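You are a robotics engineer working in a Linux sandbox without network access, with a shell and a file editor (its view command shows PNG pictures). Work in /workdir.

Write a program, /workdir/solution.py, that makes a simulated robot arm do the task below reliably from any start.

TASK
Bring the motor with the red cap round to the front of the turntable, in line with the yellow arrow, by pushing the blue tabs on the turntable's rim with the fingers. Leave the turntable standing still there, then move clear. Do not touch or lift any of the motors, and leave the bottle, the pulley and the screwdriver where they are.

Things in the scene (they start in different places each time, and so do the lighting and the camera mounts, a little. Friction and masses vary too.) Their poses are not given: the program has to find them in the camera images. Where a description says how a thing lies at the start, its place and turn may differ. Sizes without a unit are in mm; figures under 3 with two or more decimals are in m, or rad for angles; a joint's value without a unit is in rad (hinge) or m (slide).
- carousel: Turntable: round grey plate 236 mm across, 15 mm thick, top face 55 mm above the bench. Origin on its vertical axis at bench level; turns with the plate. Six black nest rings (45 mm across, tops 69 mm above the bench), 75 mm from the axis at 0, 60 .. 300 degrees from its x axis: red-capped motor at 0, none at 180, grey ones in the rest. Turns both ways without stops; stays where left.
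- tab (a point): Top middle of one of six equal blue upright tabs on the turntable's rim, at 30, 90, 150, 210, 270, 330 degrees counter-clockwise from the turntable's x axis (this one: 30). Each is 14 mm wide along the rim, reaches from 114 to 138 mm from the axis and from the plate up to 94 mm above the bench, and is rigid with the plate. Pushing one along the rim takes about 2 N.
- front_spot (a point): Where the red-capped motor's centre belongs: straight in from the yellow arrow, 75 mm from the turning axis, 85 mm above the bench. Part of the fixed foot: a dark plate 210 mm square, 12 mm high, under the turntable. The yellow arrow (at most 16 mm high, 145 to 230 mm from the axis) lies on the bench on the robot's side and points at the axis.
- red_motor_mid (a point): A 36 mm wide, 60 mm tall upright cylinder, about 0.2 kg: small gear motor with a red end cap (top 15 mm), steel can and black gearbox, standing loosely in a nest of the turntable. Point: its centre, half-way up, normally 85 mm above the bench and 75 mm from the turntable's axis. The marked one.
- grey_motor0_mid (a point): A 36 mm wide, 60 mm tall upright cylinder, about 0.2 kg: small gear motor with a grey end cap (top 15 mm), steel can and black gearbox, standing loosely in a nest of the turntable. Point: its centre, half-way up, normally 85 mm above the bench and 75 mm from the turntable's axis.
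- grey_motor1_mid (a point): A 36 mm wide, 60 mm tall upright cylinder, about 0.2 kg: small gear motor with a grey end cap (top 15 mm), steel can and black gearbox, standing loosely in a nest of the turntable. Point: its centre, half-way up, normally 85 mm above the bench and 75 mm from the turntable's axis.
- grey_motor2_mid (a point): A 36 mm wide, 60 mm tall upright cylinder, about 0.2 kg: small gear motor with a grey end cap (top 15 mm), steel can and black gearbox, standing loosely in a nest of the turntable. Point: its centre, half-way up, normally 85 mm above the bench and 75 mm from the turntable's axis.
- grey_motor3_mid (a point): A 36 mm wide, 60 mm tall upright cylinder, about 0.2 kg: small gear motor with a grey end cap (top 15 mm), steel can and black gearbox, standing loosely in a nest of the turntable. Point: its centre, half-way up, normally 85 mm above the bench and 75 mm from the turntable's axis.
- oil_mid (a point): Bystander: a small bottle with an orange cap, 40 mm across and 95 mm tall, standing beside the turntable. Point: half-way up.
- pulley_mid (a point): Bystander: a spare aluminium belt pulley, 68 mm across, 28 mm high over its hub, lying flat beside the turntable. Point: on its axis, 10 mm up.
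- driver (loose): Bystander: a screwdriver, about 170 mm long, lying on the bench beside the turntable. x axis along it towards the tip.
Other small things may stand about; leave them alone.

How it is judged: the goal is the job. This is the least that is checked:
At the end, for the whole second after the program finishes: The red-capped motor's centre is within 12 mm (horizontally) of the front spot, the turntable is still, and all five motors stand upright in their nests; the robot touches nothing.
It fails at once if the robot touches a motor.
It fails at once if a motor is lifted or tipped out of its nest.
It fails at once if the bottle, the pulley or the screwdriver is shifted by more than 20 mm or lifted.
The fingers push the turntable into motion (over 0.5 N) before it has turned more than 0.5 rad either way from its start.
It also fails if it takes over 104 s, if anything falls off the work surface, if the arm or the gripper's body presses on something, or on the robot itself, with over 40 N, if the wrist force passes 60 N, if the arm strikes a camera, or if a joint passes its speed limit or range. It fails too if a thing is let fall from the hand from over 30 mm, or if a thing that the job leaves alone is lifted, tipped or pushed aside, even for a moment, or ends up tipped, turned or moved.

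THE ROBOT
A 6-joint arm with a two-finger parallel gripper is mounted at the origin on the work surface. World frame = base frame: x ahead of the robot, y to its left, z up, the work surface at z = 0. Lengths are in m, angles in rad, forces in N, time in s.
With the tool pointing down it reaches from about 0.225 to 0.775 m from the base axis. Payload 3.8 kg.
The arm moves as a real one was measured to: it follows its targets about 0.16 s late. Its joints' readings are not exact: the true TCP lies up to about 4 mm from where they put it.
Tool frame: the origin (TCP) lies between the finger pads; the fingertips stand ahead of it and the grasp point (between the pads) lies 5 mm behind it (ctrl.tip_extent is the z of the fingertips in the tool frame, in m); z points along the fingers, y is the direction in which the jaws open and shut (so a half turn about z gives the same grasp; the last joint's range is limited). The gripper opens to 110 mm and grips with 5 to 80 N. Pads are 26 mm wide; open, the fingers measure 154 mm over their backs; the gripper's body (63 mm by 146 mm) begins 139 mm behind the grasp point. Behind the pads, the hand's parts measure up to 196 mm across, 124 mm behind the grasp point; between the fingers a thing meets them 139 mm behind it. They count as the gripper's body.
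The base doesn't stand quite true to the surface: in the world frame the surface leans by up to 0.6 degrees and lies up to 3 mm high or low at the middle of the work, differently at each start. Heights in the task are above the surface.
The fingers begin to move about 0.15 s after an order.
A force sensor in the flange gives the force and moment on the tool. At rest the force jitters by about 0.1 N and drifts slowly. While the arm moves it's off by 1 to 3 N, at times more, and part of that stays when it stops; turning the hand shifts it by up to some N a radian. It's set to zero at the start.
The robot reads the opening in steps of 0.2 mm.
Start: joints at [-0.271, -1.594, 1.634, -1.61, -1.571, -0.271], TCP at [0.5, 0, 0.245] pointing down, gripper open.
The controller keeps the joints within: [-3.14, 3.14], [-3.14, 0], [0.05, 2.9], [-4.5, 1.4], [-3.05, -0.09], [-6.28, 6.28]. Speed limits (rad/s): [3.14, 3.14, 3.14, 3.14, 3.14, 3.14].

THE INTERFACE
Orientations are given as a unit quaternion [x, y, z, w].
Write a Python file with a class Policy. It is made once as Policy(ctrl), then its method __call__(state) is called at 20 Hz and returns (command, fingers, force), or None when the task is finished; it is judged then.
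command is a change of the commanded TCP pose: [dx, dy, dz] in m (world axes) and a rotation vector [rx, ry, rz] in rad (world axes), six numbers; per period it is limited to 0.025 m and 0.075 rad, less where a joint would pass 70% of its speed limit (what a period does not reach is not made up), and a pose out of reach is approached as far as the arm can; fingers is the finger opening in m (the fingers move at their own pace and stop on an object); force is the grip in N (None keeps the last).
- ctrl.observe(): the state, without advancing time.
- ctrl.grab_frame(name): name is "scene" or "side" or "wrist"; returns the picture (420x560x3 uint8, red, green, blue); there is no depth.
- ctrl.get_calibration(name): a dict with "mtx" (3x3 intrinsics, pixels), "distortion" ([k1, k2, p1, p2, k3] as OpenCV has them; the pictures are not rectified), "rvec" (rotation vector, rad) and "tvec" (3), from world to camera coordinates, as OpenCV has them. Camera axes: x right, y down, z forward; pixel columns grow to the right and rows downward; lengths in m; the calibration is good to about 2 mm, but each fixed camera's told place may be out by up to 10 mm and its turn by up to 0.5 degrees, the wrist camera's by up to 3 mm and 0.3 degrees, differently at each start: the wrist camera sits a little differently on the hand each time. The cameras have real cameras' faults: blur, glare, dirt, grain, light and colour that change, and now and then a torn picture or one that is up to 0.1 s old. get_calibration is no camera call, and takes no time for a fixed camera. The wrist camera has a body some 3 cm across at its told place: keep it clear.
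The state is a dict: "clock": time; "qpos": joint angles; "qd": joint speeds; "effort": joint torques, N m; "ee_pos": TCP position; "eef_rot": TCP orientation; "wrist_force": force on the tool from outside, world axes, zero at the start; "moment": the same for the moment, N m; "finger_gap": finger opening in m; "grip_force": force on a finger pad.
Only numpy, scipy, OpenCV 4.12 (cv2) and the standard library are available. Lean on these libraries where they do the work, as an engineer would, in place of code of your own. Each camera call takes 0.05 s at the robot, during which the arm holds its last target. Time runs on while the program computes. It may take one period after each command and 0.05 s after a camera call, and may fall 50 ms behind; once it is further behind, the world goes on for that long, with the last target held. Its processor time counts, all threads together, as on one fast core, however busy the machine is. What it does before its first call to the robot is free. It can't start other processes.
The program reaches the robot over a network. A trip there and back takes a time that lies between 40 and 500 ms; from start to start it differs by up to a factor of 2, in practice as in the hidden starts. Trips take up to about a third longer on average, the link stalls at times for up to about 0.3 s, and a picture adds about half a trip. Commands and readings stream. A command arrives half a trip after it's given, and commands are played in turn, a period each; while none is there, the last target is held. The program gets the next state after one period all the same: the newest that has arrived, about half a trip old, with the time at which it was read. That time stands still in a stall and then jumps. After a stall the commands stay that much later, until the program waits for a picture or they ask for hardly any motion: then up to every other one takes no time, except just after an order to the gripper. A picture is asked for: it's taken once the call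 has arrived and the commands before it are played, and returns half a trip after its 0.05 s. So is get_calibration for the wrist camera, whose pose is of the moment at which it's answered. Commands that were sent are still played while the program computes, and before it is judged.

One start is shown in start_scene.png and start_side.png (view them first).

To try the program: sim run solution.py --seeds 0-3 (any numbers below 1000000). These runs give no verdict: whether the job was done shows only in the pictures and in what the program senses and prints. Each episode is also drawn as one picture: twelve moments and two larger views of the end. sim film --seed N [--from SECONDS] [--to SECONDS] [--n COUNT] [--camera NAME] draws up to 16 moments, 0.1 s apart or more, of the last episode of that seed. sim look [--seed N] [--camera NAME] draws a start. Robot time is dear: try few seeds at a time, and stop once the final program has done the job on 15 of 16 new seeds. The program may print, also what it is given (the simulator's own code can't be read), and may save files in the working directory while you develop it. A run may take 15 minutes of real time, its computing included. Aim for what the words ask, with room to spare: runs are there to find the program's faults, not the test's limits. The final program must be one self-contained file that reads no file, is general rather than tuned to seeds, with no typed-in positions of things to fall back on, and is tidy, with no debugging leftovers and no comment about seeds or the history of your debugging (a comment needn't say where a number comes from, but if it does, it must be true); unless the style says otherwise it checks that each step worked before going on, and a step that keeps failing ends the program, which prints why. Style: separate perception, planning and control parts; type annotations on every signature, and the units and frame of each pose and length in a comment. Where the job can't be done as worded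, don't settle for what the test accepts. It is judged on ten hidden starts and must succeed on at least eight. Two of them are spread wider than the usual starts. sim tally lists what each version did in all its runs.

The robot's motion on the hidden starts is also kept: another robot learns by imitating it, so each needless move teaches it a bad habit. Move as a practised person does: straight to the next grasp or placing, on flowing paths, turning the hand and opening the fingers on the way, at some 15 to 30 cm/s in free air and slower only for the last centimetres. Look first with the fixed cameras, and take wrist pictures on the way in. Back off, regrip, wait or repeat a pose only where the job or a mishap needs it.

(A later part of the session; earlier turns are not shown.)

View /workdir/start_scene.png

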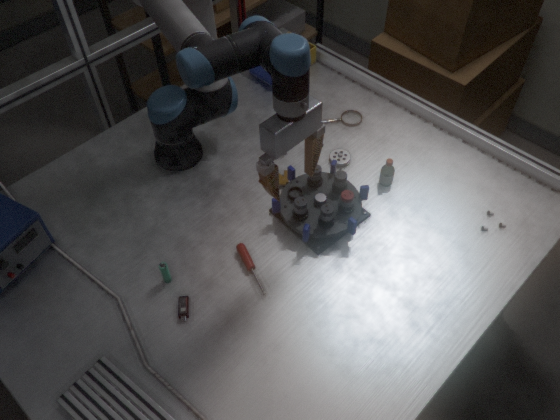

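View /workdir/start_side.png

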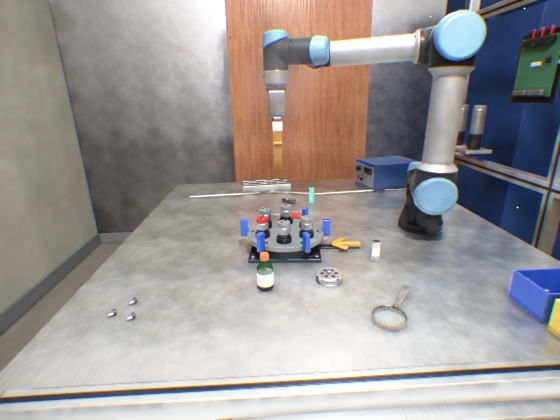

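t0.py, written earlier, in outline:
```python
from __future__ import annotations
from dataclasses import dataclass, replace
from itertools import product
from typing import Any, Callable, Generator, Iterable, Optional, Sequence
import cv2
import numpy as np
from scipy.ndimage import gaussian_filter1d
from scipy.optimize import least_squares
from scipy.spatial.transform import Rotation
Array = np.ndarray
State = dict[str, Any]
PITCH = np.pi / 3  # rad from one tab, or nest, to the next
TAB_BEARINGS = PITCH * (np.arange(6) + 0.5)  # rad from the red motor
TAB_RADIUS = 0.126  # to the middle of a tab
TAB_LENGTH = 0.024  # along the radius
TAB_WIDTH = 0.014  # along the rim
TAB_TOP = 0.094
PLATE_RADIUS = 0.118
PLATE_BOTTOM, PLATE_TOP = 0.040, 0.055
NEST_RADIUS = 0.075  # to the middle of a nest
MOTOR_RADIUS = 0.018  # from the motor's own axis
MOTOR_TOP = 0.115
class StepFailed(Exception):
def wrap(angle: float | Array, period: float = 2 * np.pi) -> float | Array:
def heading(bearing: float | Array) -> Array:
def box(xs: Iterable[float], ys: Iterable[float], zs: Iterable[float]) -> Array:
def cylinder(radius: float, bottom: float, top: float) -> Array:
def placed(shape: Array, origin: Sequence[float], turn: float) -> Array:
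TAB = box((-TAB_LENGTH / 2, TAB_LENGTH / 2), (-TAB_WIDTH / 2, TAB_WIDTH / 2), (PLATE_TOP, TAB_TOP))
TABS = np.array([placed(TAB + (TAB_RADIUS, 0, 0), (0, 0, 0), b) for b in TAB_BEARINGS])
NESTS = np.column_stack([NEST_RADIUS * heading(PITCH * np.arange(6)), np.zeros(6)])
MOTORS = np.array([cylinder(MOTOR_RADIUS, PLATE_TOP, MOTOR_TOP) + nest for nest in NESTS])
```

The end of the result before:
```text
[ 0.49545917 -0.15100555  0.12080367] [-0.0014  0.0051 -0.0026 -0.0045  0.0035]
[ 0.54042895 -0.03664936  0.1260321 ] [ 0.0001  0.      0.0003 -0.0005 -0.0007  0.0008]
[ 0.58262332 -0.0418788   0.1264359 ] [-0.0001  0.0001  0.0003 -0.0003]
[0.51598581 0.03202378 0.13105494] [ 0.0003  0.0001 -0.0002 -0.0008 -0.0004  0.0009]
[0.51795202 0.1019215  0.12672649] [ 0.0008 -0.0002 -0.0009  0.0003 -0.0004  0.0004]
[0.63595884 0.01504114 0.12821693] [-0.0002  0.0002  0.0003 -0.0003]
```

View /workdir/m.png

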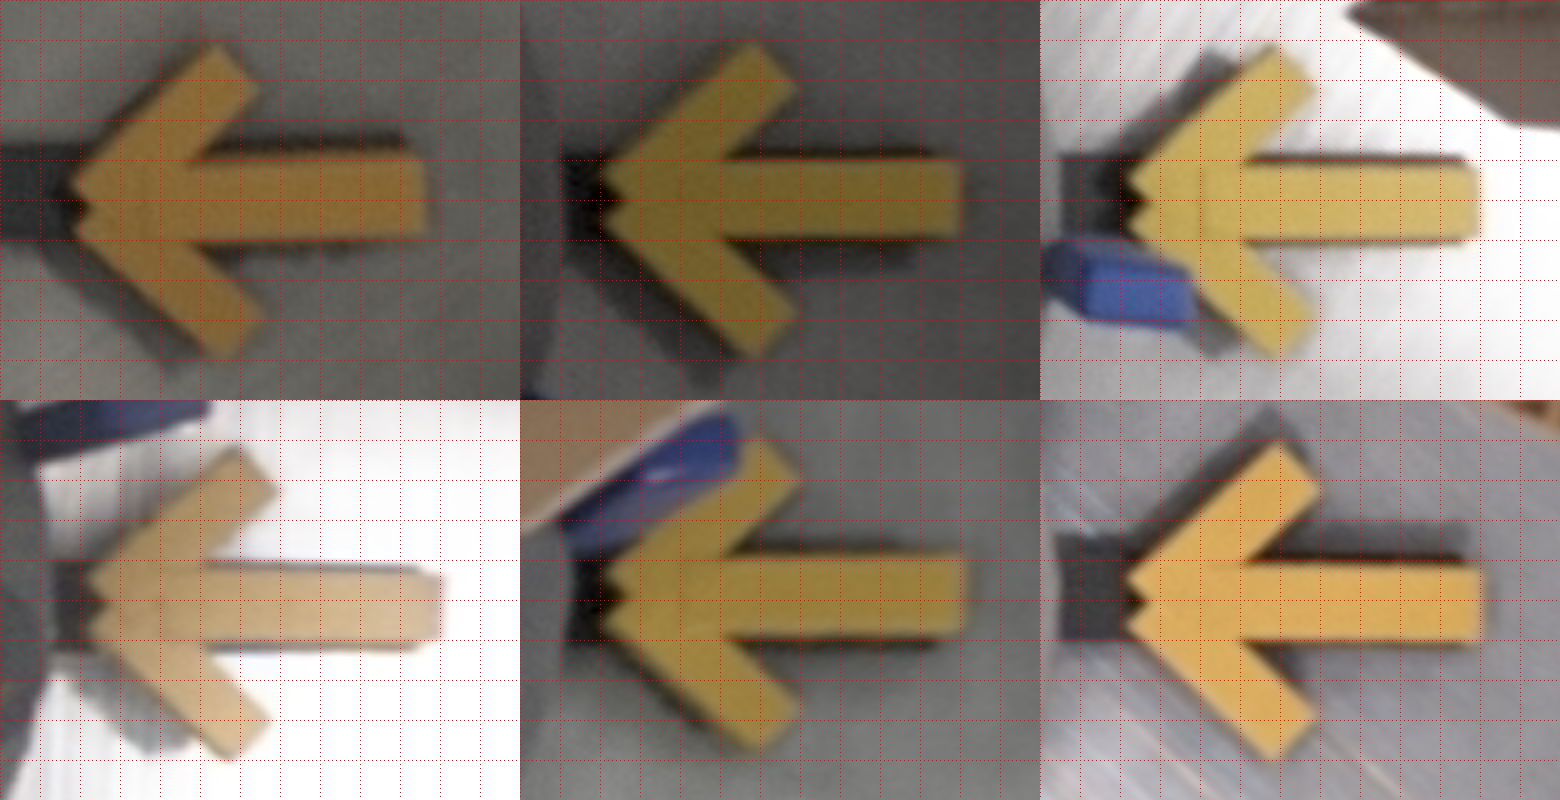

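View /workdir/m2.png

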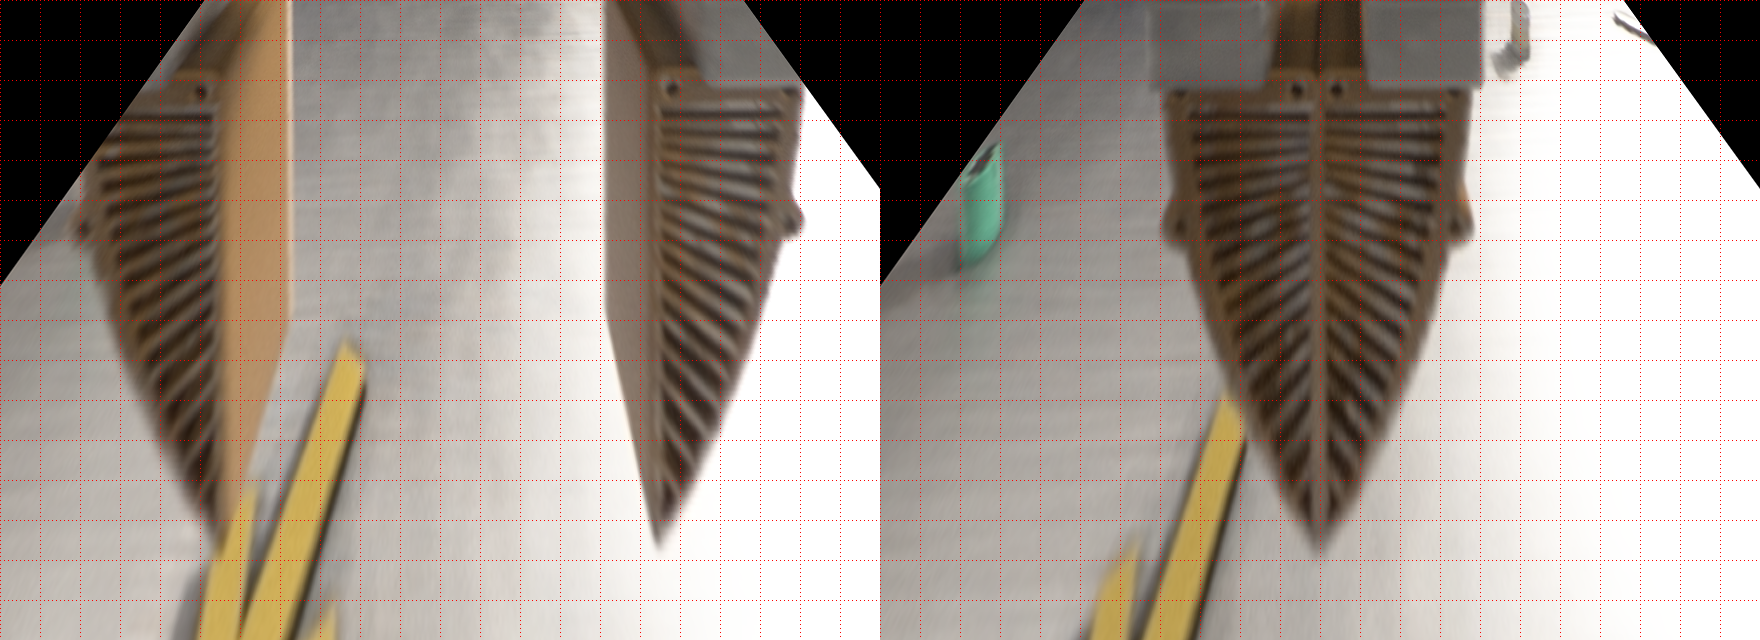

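```bash
cd /workdir; cat >> perc.py <<'E'

# Convex parts of the arrow (origin on the turntable's axis, x out along the arrow), in m.
ARROW_HEIGHTS = (0.010, 0.016)
BARB = np.array([(x, y, z) for z in ARROW_HEIGHTS
                 for x, y in ((0.141, 0.005), (0.178, 0.039), (0.189, 0.028), (0.152, -0.006))])
ARROW = np.array([box((0.160, 0.230), (-0.010, 0.010), ARROW_HEIGHTS), BARB, BARB * (1, -1, 1)])

# A generous outline of one finger, in m: tool frame, but with y counted from its pad.
FINGER = np.vstack([box((-0.016, 0.016), (-0.003, back), (z,))
                    for z, back in ((0.016, 0.004), (-0.025, 0.026), (-0.070, 0.042), (-0.140, 0.046))])

# The cameras, and how far (m, one sigma) their calibration may misplace the turntable.
PLACE_SIGMA = {"scene": 0.010, "side": 0.025, "wrist": 0.003}
BEARING_FLOOR = np.radians(0.4)  # no picture gives a bearing better than this (one sigma)
BEARING_NEEDED = np.radians(1.0)  # looking goes on until bearings are this sure (one sigma)
BEARING_USABLE = np.radians(3.0)  # ... and fails if they stay less sure than this
MIN_COLOUR = 0.12  # weakest colour strength that is taken for paint


class Picture:
    """One rectified picture: where it is blue, red and yellow, and how the world maps into it."""

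    def __init__(self, camera: str, image: Array, calibration: dict[str, Array],
                 extrinsic: Array, state: State) -> None:
        """`extrinsic` (4, 4) takes world to camera coordinates, in m."""
        intrinsic = np.asarray(calibration["mtx"])
        self.camera = camera
        self.shape = image.shape[:2]
        self.projection = intrinsic @ extrinsic[:3]
        self.eye = np.linalg.inv(extrinsic)[:3, 3]
        image = cv2.undistort(image, intrinsic, np.asarray(calibration["distortion"]))
        self.fingers = self.silhouette(self._finger_shapes(state), grow=3)
        self.blue, self.red, self.yellow = (c * ~self.fingers for c in self._colours(image))

    @staticmethod
    def _finger_shapes(state: State) -> list[Array]:
        """Both fingers' outlines, in m."""
        finger = FINGER + (0, state["finger_gap"] / 2, 0)
        tool = Rotation.from_quat(state["eef_rot"])
        return [tool.apply(finger * (1, side, 1)) + state["ee_pos"] for side in (1, -1)]

    @staticmethod
    def _colours(image: Array) -> tuple[Array, Array, Array]:
        """Blue, red and yellow strength (0 for grey, up to 1), balanced on the grey bench."""
        rgb = cv2.GaussianBlur(image.astype(np.float32), (0, 0), 0.7)
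        sample = rgb[::6, ::6].reshape(-1, 3)
        low, high = sample.min(axis=1), sample.max(axis=1)
        grey = sample[(low > 20) & (high < 240) & (low > 0.6 * high)]
        if len(grey):
            rgb /= np.median(grey / grey.mean(axis=1, keepdims=True), axis=0)
        r, g, b = cv2.split(rgb)
        brightness = np.maximum(np.maximum(r, g), b) + 15
        blue = b - np.maximum(r, g)
        red = r - g - 2 * np.maximum(g - b, 0)
        yellow = g - b - np.maximum(np.abs(r - g) - 0.6 * (g - b), 0)
        return blue / brightness, red / brightness, yellow / brightness

    def project(self, points: Array) -> Array:
        """Pixels (..., 2) of world points (..., 3)."""
        h = points @ self.projection[:, :3].T + self.projection[:, 3]
        return h[..., :2] / np.maximum(h[..., 2:], 0.01)

    def silhouette(self, parts: Iterable[Array], grow: int = 0) -> Array:
        """The mask covered by convex parts (world points), widened by `grow` px."""
        mask = np.zeros(self.shape, np.uint8)
        for part in parts:
            hull = cv2.convexHull(np.rint(self.project(part)).astype(np.int32))
            cv2.fillConvexPoly(mask, hull, 1)
            if grow:
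                cv2.polylines(mask, [hull], True, 1, 2 * grow)
        return mask.view(bool)

    def distance(self, pixels: Array, parts: Iterable[Array]) -> Array:
        """How far (px) pixels lie outside the outline of convex parts; negative inside."""
        distances = []
        for part in parts:
            corners = self.project(part)
            hull = corners[cv2.convexHull(corners.astype(np.float32), returnPoints=False)[:, 0]]
            normals = (np.roll(hull, -1, axis=0) - hull)[:, ::-1] * (1, -1)
            normals /= np.linalg.norm(normals, axis=1, keepdims=True)
            distances.append((pixels @ normals.T - (hull * normals).sum(axis=1)).max(axis=1))
        return np.min(distances, axis=0)

    def outline(self, colour: Array, parts: Sequence[Array], hidden: Array) -> Array:
        """Edge points (n, 2), about 1 px apart, of the patch of colour where `parts` should be."""
        zoom = 3
        inside = self.silhouette(parts) & ~hidden
        strength = np.percentile(colour[inside], 75) if inside.sum() >= 12 else 0.0
        if strength < MIN_COLOUR:
            return np.empty((0, 2))
        x, y, w, h = cv2.boundingRect(self.silhouette(parts, grow=7).view(np.uint8))
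        patch = cv2.resize(colour[y:y + h, x:x + w], None, fx=zoom, fy=zoom)
        contours, _ = cv2.findContours((patch > strength / 2).view(np.uint8),
                                       cv2.RETR_EXTERNAL, cv2.CHAIN_APPROX_NONE)
        contours = [c[::zoom, 0] for c in contours if len(c) > 10 * zoom]
        if not contours:
            return np.empty((0, 2))
        local = (np.vstack(contours) + 0.5) / zoom - 0.5
        points = local[((local > 1) & (local < (w - 2, h - 2))).all(axis=1)] + (x, y)
        columns, rows = np.rint(points).astype(int).T
        doubtful = cv2.dilate(hidden.view(np.uint8), np.ones((3, 3), np.uint8))
        return points[doubtful[rows, columns] == 0]


@dataclass(frozen=True)
class Bearing:
    """A measured bearing and its standard deviation, in rad."""
    value: float
    sigma: float


@dataclass(frozen=True)
class Sighting:
    """What one picture shows of the turntable."""
    camera: str
    centre: Array  # (x, y) of the axis, m
    nest: Bearing  # of any one nest: known only up to a multiple of PITCH
    red: Optional[float]  # bearing of the red motor, rad; None if it is not in sight
    arrow: Optional[Bearing]  # None if it is not in sight


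@dataclass(frozen=True)
class Turntable:
    """The turntable as all pictures together show it."""
    centre: Array  # (x, y) of the axis, m
    red: float  # bearing of the red motor, rad
    arrow: float  # bearing of the arrow, rad
    sigma: float  # standard deviation of the less certain of the two, rad

    @property
    def error(self) -> float:
        """The shortest turn (rad, counter-clockwise) that brings the red motor to the arrow."""
        return float(wrap(self.arrow - self.red))


def search_tabs(picture: Picture, around: Array, span: float) -> tuple[Array, float]:
    """Rough centre (x, y; m) and nest bearing (rad) of the ring of tabs, within `span` m of `around`."""
    cell = 0.003  # m per cell of a map seen from above
    border = round(TAB_RADIUS / cell) + 1
    size = 2 * round(span / cell) + 1
    corner = around - cell * (size // 2 + border)
    map_to_world = np.array([[cell, 0, corner[0]], [0, cell, corner[1]],
                             [0, 0, (PLATE_TOP + TAB_TOP) / 2], [0, 0, 1]])
    blue = cv2.warpPerspective(np.clip(picture.blue, 0, 0.3), picture.projection @ map_to_world,
                               (size + 2 * border,) * 2, flags=cv2.INTER_LINEAR | cv2.WARP_INVERSE_MAP)
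    spots = np.maximum(cv2.GaussianBlur(blue, (0, 0), 2) - cv2.blur(blue, (19, 19)), 0)
    best = (-1.0, around, 0.0)
    for turn in np.arange(0, PITCH, np.radians(2)):
        offsets = np.rint(border + TAB_RADIUS / cell * heading(turn + TAB_BEARINGS)).astype(int)
        score = sum(spots[j:j + size, i:i + size] for i, j in offsets)
        _, peak, _, where = cv2.minMaxLoc(score)
        if peak > best[0]:
            best = (peak, corner + cell * (np.array(where) + border), turn)
    return best[1], best[2]


def fit_outline(misfit: Callable[[Array], Array], guess: Array) -> tuple[Array, Array, Array]:
    """Robustly fit parameters to edge misfits (px): the parameters, their sigmas, the misfits."""
    edge_sigma = 3.0  # px; generous, as neighbouring edge points err together
    fit = least_squares(misfit, guess, loss="cauchy", f_scale=0.8, x_scale="jac", ftol=1e-4, max_nfev=25)
    weights = 1 / (1 + (fit.fun / 0.8) ** 2)
    information = fit.jac.T @ (fit.jac * weights[:, None]) + 1e-6 * np.eye(len(guess))
    return fit.x, edge_sigma * np.sqrt(np.diag(np.linalg.inv(information))), fit.fun


def fit_tabs(picture: Picture, centre: Array, turn: float) -> Optional[tuple[Array, Bearing]]:
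    """Refine a rough pose on the tabs' outlines: the turntable's origin (x, y, z; m) and a nest's bearing."""
    origin = np.append(centre, 0.0)
    tabs = placed(TABS, origin, turn)
    uprights = [*tabs, *placed(MOTORS, origin, turn)]
    ranges = [np.linalg.norm((part.mean(axis=0) - picture.eye)[:2]) for part in uprights]
    edges = {}
    for k, tab in enumerate(tabs):
        nearer = [part for part, r in zip(uprights, ranges) if r < ranges[k]]
        points = picture.outline(picture.blue, [tab], picture.fingers | picture.silhouette(nearer))
        if len(points) >= 12:
            edges[k] = points
    if len(edges) < 2:
        return None

    def misfit(pose: Array) -> Array:
        """Edge misfits (px) at (x, y, z, turn), and a pull of z towards the bench."""
        moved = placed(TABS, pose[:3], pose[3])
        gaps = [picture.distance(points, [moved[k]]) for k, points in edges.items()]
        return np.concatenate([*gaps, np.full(9, pose[2] / 0.008)])

    pose, sigma, gaps = fit_outline(misfit, np.append(origin, turn))
    if np.mean(np.abs(gaps) < 1.5) < 0.65:
        return None
    return pose[:3], Bearing(pose[3], np.hypot(sigma[3], BEARING_FLOOR))


def find_red(picture: Picture, origin: Array, turn: float) -> Optional[float]:
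    """The bearing (rad) of the one nest that clearly holds a red cap, if any."""
    cap = cylinder(0.8 * MOTOR_RADIUS, MOTOR_TOP - 0.010, MOTOR_TOP)
    redness = []
    for nest in NESTS:
        seen = picture.red[picture.silhouette([placed(cap + nest, origin, turn)])]
        redness.append(np.median(seen) if len(seen) >= 12 else 0.0)
    second, first = np.argsort(redness)[-2:]
    if redness[first] < max(1.5 * MIN_COLOUR, 2.5 * redness[second]):
        return None
    return turn + PITCH * first


def find_arrow(picture: Picture, origin: Array, turn: float) -> Optional[Bearing]:
    """The arrow's bearing about the turntable's `origin` (m), if enough of it shows."""
    blockers = [placed(part, origin, turn) for part in (PLATE, *TABS, *MOTORS)]
    hidden = picture.fingers | picture.silhouette(blockers)
    blend = np.linspace(0.1, 0.9, 5)
    weights = np.array([((1 - u) * (1 - v), (1 - u) * v, u * (1 - v), u * v) for u in blend for v in blend])
    face = np.vstack([weights @ part[part[:, 2] == ARROW_HEIGHTS[1]] for part in ARROW])
    bearings = np.radians(np.arange(360))
    pixels = picture.project(np.array([placed(face, origin, b) for b in bearings])).astype(np.float32)
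    yellow = np.clip(picture.yellow, 0, 0.4) * ~hidden
    score = cv2.remap(yellow, pixels, None, cv2.INTER_LINEAR).mean(axis=1)
    guess = bearings[np.argmax(score - gaussian_filter1d(score, 12, mode="wrap"))]

    points = picture.outline(picture.yellow, placed(ARROW, origin, guess), hidden)
    if len(points) < 25:
        return None
    bearing, sigma, gaps = fit_outline(
        lambda b: picture.distance(points, placed(ARROW, origin, b[0])), np.array([guess]))
    if np.mean(np.abs(gaps) < 1.5) < 0.65:
        return None
    return Bearing(bearing[0], np.hypot(sigma[0], BEARING_FLOOR))


def sight(picture: Picture, expected: Optional[Array]) -> Optional[Sighting]:
    """Find the turntable in a picture: near the `expected` centre (x, y; m), or anywhere in reach."""
    around, span = (np.array([0.5, 0.0]), 0.4) if expected is None else (expected, 0.045)
    fit = fit_tabs(picture, *search_tabs(picture, around, span))
    if fit is None:
        return None
    origin, nest = fit
    red = find_red(picture, origin, nest.value)
    if expected is None and red is None:
        return None
    return Sighting(picture.camera, origin[:2], nest, red, find_arrow(picture, origin, nest.value))


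def merge(bearings: Sequence[Bearing], period: float) -> Bearing:
    """The weighted mean of those bearings that agree; less sure if others speak against them."""
    values = np.array([b.value for b in bearings])
    sigmas = np.array([b.sigma for b in bearings])
    apart = wrap(values - values[:, None], period)
    agree = np.abs(apart) < 3.5 * np.hypot(sigmas, sigmas[:, None])
    anchor = np.argmax(agree @ (1 / sigmas))
    weights = agree[anchor] / sigmas ** 2
    sigma = weights.sum() ** -0.5 if agree[anchor].mean() > 0.5 else np.inf
    return Bearing(values[anchor] + np.average(apart[anchor], weights=weights), sigma)


class Tracker:
    """Takes pictures and keeps what they showed."""

    def __init__(self, ctrl: Any) -> None:
        self._ctrl = ctrl
        self._calibration = {camera: ctrl.get_calibration(camera) for camera in PLACE_SIGMA}
        # Tool to wrist-camera coordinates; the arm is at rest here.
        self._mount = self._told_extrinsic("wrist") @ self._tool_pose(ctrl.observe())
        self._sightings: list[Sighting] = []
        self._since_turned: list[Sighting] = []

    def _told_extrinsic(self, camera: str) -> Array:
        """World to camera coordinates (4, 4), in m, as calibrated."""
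        told = self._calibration[camera]
        return self._transform(Rotation.from_rotvec(np.ravel(told["rvec"])), np.ravel(told["tvec"]))

    def _tool_pose(self, state: State) -> Array:
        """Tool to world coordinates (4, 4), in m."""
        return self._transform(Rotation.from_quat(state["eef_rot"]), state["ee_pos"])

    @staticmethod
    def _transform(rotation: Rotation, shift: Array) -> Array:
        """A homogeneous transform (4, 4); `shift` in m."""
        matrix = np.eye(4)
        matrix[:3, :3], matrix[:3, 3] = rotation.as_matrix(), shift
        return matrix

    def forget_turn(self) -> None:
        """The plate has been pushed: earlier pictures now tell only of the axis and the arrow."""
        self._since_turned = []

    def look(self, cameras: Sequence[str]) -> Turntable:
        """Take pictures with `cameras`, and further ones while the turntable's pose is in doubt."""
        for camera in cameras:
            self._take(camera)
        for camera in ("scene", "side", "wrist") * 2:
            table = self._estimate()
            if table is not None and table.sigma <= BEARING_NEEDED:
                return table
            self._take(camera)
        table = self._estimate()
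        if table is None or table.sigma > BEARING_USABLE:
            raise StepFailed("the pictures do not show the tabs, the red cap and the arrow clearly")
        return table

    def _take(self, camera: str) -> None:
        """Take one picture and keep its sighting, if it gives one."""
        image = self._ctrl.grab_frame(camera)
        state = self._ctrl.observe()
        if camera == "wrist":
            extrinsic = self._mount @ np.linalg.inv(self._tool_pose(state))
        else:
            extrinsic = self._told_extrinsic(camera)
        picture = Picture(camera, image, self._calibration[camera], extrinsic, state)
        sighting = sight(picture, self._centre() if self._sightings else None)
        if sighting is not None:
            self._sightings.append(sighting)
            self._since_turned.append(sighting)

    def _centre(self) -> Array:
        """The axis (x, y), in m."""
        return np.average([s.centre for s in self._sightings], axis=0,
                          weights=[PLACE_SIGMA[s.camera] ** -2 for s in self._sightings])

    def _estimate(self) -> Optional[Turntable]:
        """All sightings merged, or None while the red cap or the arrow has not been seen."""
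        arrows = [s.arrow for s in self._sightings if s.arrow is not None]
        reds = [Bearing(s.red, PITCH / 12) for s in self._since_turned if s.red is not None]
        if not arrows or not reds:
            return None
        arrow, red = merge(arrows, 2 * np.pi), merge(reds, 2 * np.pi)
        nest = merge([s.nest for s in self._since_turned], PITCH)
        if np.isinf(red.sigma):
            return None
        return Turntable(self._centre(), red.value + wrap(nest.value - red.value, PITCH),
                         arrow.value, max(arrow.sigma, nest.sigma))


E
sed -i 's/((0.141, 0.005), (0.178, 0.039), (0.189, 0.028), (0.152, -0.006))/((0.141, 0.005), (0.152, -0.006), (0.178, 0.039), (0.189, 0.028))/' perc.py
cat head.py perc.py > t0.py
cat > t2.py <<'E'
import t0,pickle,glob,time,sys
from t0 import *
def pic(n,rec):
    im,c,st=rec; return Picture(n,im,c,Tracker._transform(Rotation.from_rotvec(c['rvec']),c['tvec']),st)
def draw(p,im,c,s,o,sz=(320,260)):
    im=cv2.undistort(im,c['mtx'],c['distortion'])[...,::-1]; Z=4
    big=cv2.resize(im,None,fx=Z,fy=Z,interpolation=cv2.INTER_CUBIC)
    parts=list(placed(TABS,o,s.nest.value))+(list(placed(ARROW,o,s.arrow.value)) if s.arrow else [])
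    for q in parts: cv2.polylines(big,[cv2.convexHull(((p.project(q)+.5)*Z).astype(np.int32))],True,(0,255,0),1 if p.camera!='wrist' else 3)
    cs,_=cv2.findContours(p.fingers.view(np.uint8),0,1); cv2.polylines(big,[k*Z for k in cs],True,(0,0,255),2)
    if p.camera!='wrist':
        u=(p.project(o+(-.04,0,.05))*Z).astype(int); big=big[max(0,u[1]-230):u[1]+230,u[0]-310:u[0]+310]
    return cv2.resize(big,(480,360),interpolation=cv2.INTER_AREA)
if __name__=='__main__':
  ims={n:[] for n in PLACE_SIGMA}
  for f in sorted(glob.glob('data/s_*')):
    d=pickle.load(open(f,'rb')); e=None; print(f)
    for n in ('scene','side','wrist'):
        t=time.process_time(); p=pic(n,d[n]); s=sight(p,e); t=time.process_time()-t
        if s is None: print('  ',n,None); continue
        o=fit_tabs(p,*search_tabs(p,s.centre,.045))[0]
        if e is None: e=s.centre
        D=np.degrees
        print('   %-5s'%n,(s.centre*1e3).round(1),'z %.1f'%(o[2]*1e3),'nest %.2f+-%.2f'%(D(s.nest.value)%60,D(s.nest.sigma)),'red',s.red and round(D(s.red)),s.arrow and 'arrow %.2f+-%.2f'%(D(s.arrow.value),D(s.arrow.sigma)),'t %.3f'%t)
        ims[n].append(draw(p,d[n][0],d[n][1],s,o))
  for n,im in ims.items():
    im=(im*3)[:16]; cv2.imwrite(n+'.png',np.vstack([np.hstack(im[i*4:i*4+4]) for i in range(4)]))
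E
OMP_NUM_THREADS=1 python3 t2.py
```

```text
data/s_038e273a.pkl
   scene [ 493.6 -151.2] z -1.0 nest 59.40+-0.67 red 179 arrow 124.04+-0.76 t 0.200
   side  [ 503.4 -149.4] z -6.8 nest 59.20+-1.08 red 179 arrow 122.88+-1.36 t 0.159
   wrist [ 492.3 -160. ] z -8.2 nest 0.32+-0.45 red None None t 0.178
data/s_0395c3e5.pkl
   scene [544.1  30. ] z -1.2 nest 34.18+-0.68 red 214 arrow 137.61+-0.70 t 0.184
   side  [562.3  37.4] z -0.8 nest 33.84+-1.66 red 214 arrow 137.92+-1.05 t 0.112
   wrist None
data/s_03987bd1.pkl
   scene [556.9  96.1] z -1.0 nest 35.82+-0.72 red 216 None t 0.111
   side  [553.6  91.7] z 0.0 nest 35.84+-1.40 red 216 arrow 177.68+-1.66 t 0.107
   wrist None
data/s_03a18bfe.pkl
   scene [ 553.7 -121.6] z -1.5 nest 15.74+-0.79 red 136 arrow 198.61+-0.63 t 0.111
   side  [ 563.6 -126.4] z -19.6 nest 17.27+-1.49 red 137 arrow 198.85+-4.03 t 0.108
   wrist None
data/s_03d5c0c6.pkl
   scene [587.1 115.3] z 1.2 nest 30.93+-0.64 red 91 arrow 180.02+-1.23 t 0.130
   side  [597.1 109. ] z -2.3 nest 31.64+-1.43 red 92 arrow 182.47+-1.29 t 0.123
   wrist None
data/s_03e92d5a.pkl
   scene [539.3 -49.1] z -2.2 nest 48.57+-0.84 red 229 arrow 175.02+-0.75 t 0.107
   side  [541.9 -38.6] z -8.4 nest 48.17+-1.20 red 228 arrow 176.60+-2.94 t 0.117
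   wrist None
data/s_03ed4108.pkl
   scene [594.8 -36.6] z -1.6 nest 0.70+-0.84 red 61 arrow 145.15+-1.15 t 0.135
   side  [587.3 -41.6] z -4.6 nest 0.89+-1.02 red 61 arrow 144.52+-2.22 t 0.132
   wrist [583.2 -42.5] z -4.7 nest 1.88+-0.44 red 62 arrow 146.45+-0.43 t 0.118
data/s_040a53a1.pkl
   scene [578.6  38.8] z -1.5 nest 32.38+-0.73 red 332 arrow 176.44+-1.05 t 0.142
   side  [572.8  38.8] z -1.9 nest 32.63+-1.23 red 333 None t 0.132
   wrist None
data/s_043ec599.pkl
   scene [612.6  78.9] z 1.3 nest 2.16+-0.79 red 242 arrow 152.90+-0.75 t 0.164
   side  [627.2  62.9] z -8.8 nest 2.45+-0.83 red 242 arrow 154.44+-1.17 t 0.124
   wrist None
data/s_0457c361.pkl
   scene [526.1  32.5] z 0.6 nest 9.84+-0.85 red 310 arrow 175.93+-0.95 t 0.139
   side  [519.5  29.8] z -1.6 nest 9.45+-1.06 red 309 arrow 179.15+-1.62 t 0.128
   wrist None
data/s_04b94b35.pkl
   scene [539.9  87.6] z -3.5 nest 30.49+-0.69 red 330 arrow 185.62+-1.09 t 0.144
   side  [520.7  88.1] z -0.9 nest 30.92+-1.80 red 331 arrow 189.52+-1.69 t 0.153
   wrist None
data/s_04df54e6.pkl
   scene [ 554.2 -151.8] z -2.6 nest 29.82+-0.73 red 270 arrow 184.62+-0.65 t 0.175
   side  [ 549.3 -145.1] z 0.1 nest 29.12+-1.52 red 269 arrow 185.35+-4.12 t 0.155
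   wrist [ 550.7 -145.6] z -3.5 nest 30.63+-0.45 red 271 None t 0.131
data/s_05028ff5.pkl
   scene [625.8 109.9] z -3.1 nest 56.51+-0.74 red 237 arrow 163.76+-0.69 t 0.154
   side  [623.1 125.2] z -0.1 nest 56.63+-1.06 red 237 arrow 167.64+-1.20 t 0.163
   wrist None
data/s_0513d43a.pkl
   scene [635.4  20.7] z 1.1 nest 48.52+-0.69 red 109 arrow 227.57+-0.60 t 0.169
   side  [646.7  18.6] z -1.2 nest 48.68+-1.23 red 109 None t 0.139
   wrist None
Traceback (most recent call last):
  File "/workdir/t2.py", line 27, in <module>
    im=(im*3)[:16]; cv2.imwrite(n+'.png',np.vstack([np.hstack(im[i*4:i*4+4]) for i in range(4)]))
                                                    ~~~~~~~~~^^^^^^^^^^^^^^^
ValueError: need at least one array to concatenate
```

```bash
cd /workdir; cat > t3.py <<'E'
from t2 import *
ims=[]
for f in sorted(glob.glob('data/s_*')):
    d=pickle.load(open(f,'rb')); e=sight(pic('scene',d['scene']),None).centre
    p=pic('wrist',d['wrist']); c,t=search_tabs(p,e,.045); o=np.append(c,0)
    E=[p.outline(p.blue,[q],p.fingers) for q in placed(TABS,o,t)]
    def mis(x):
        T=box(x[4:6],(-x[6],x[6]),(x[7],.094))
        return np.concatenate([p.distance(e,[placed(T,x[:3],x[3]+b)]) for e,b in zip(E,TAB_BEARINGS) if len(e)])
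    x,s,g=fit_outline(mis,np.array([*o,t,.114,.138,.007,.055])); 
    print((x*1e3).round(1),np.mean(abs(g)<1.5).round(2),np.median(g).round(2))
    im=cv2.resize(cv2.undistort(d['wrist'][0],d['wrist'][1]['mtx'],d['wrist'][1]['distortion'])[...,::-1],None,fx=5,fy=5,interpolation=cv2.INTER_CUBIC)
    for e,q in zip(E,placed(TABS,x[:3],x[3])):
        if not len(e): continue
        for u in e: cv2.circle(im,tuple(((u+.5)*5).astype(int)),1,(0,0,255))
        cv2.polylines(im,[cv2.convexHull(((p.project(q)+.5)*5).astype(np.int32))],True,(0,255,0),1)
        ims.append(cv2.getRectSubPix(im,(240,240),tuple(e.mean(0)*5)))
cv2.imwrite('m.png',np.vstack([np.hstack(ims[i*8:i*8+8]) for i in range(5)]))
E
python3 t3.py
```

View /workdir/m.png

```text
[ 493.6 -154.2    0.    -0.   114.   131.6    7.    55. ] 0.57 0.79
[542.4  43.7 -23.8 610.1 121.6 143.5   6.3  52. ] 0.9 -0.02
[547.6 102.8 -20.8 642.  122.5 144.6   5.8  50.6] 0.78 -0.0
[ 554.2 -135.   -18.9  302.1  121.   144.5    5.6   51.1] 0.76 0.01
[583.8  70.4 143.2 561.9  69.7  82.7   3.3  69.9] 0.86 -0.08
[548.3 -28.5  73.7 855.6  91.3 107.5   4.4  62.6] 0.89 -0.02
[582.8 -42.6  -0.   34.9 114.  135.5   7.   55. ] 0.76 -0.87
[569.6  43.4  47.6 582.4  97.  117.9   5.   66.9] 0.81 -0.05
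[ 638.1  111.5 -139.9   54.7  162.2  188.8    7.6   40.7] 0.85 -0.0
[517.1  32.5  -0.  174.5 118.4 138.    7.   55. ] 0.45 -1.39
[514.  109.6 -30.5 547.1 124.2 147.5   6.2  53.9] 0.82 -0.05
[ 548.2 -142.8    0.   523.6  114.   133.4    7.    55. ] 0.37 0.45
[ 616.5  129.3  -21.6 1003.   123.5  146.2    6.2   48.8] 0.9 0.01
[5.815e+02 8.200e+00 3.438e+02 8.576e+02 4.700e+00 5.700e+00 2.000e-01
 9.290e+01] 0.89 0.04
```

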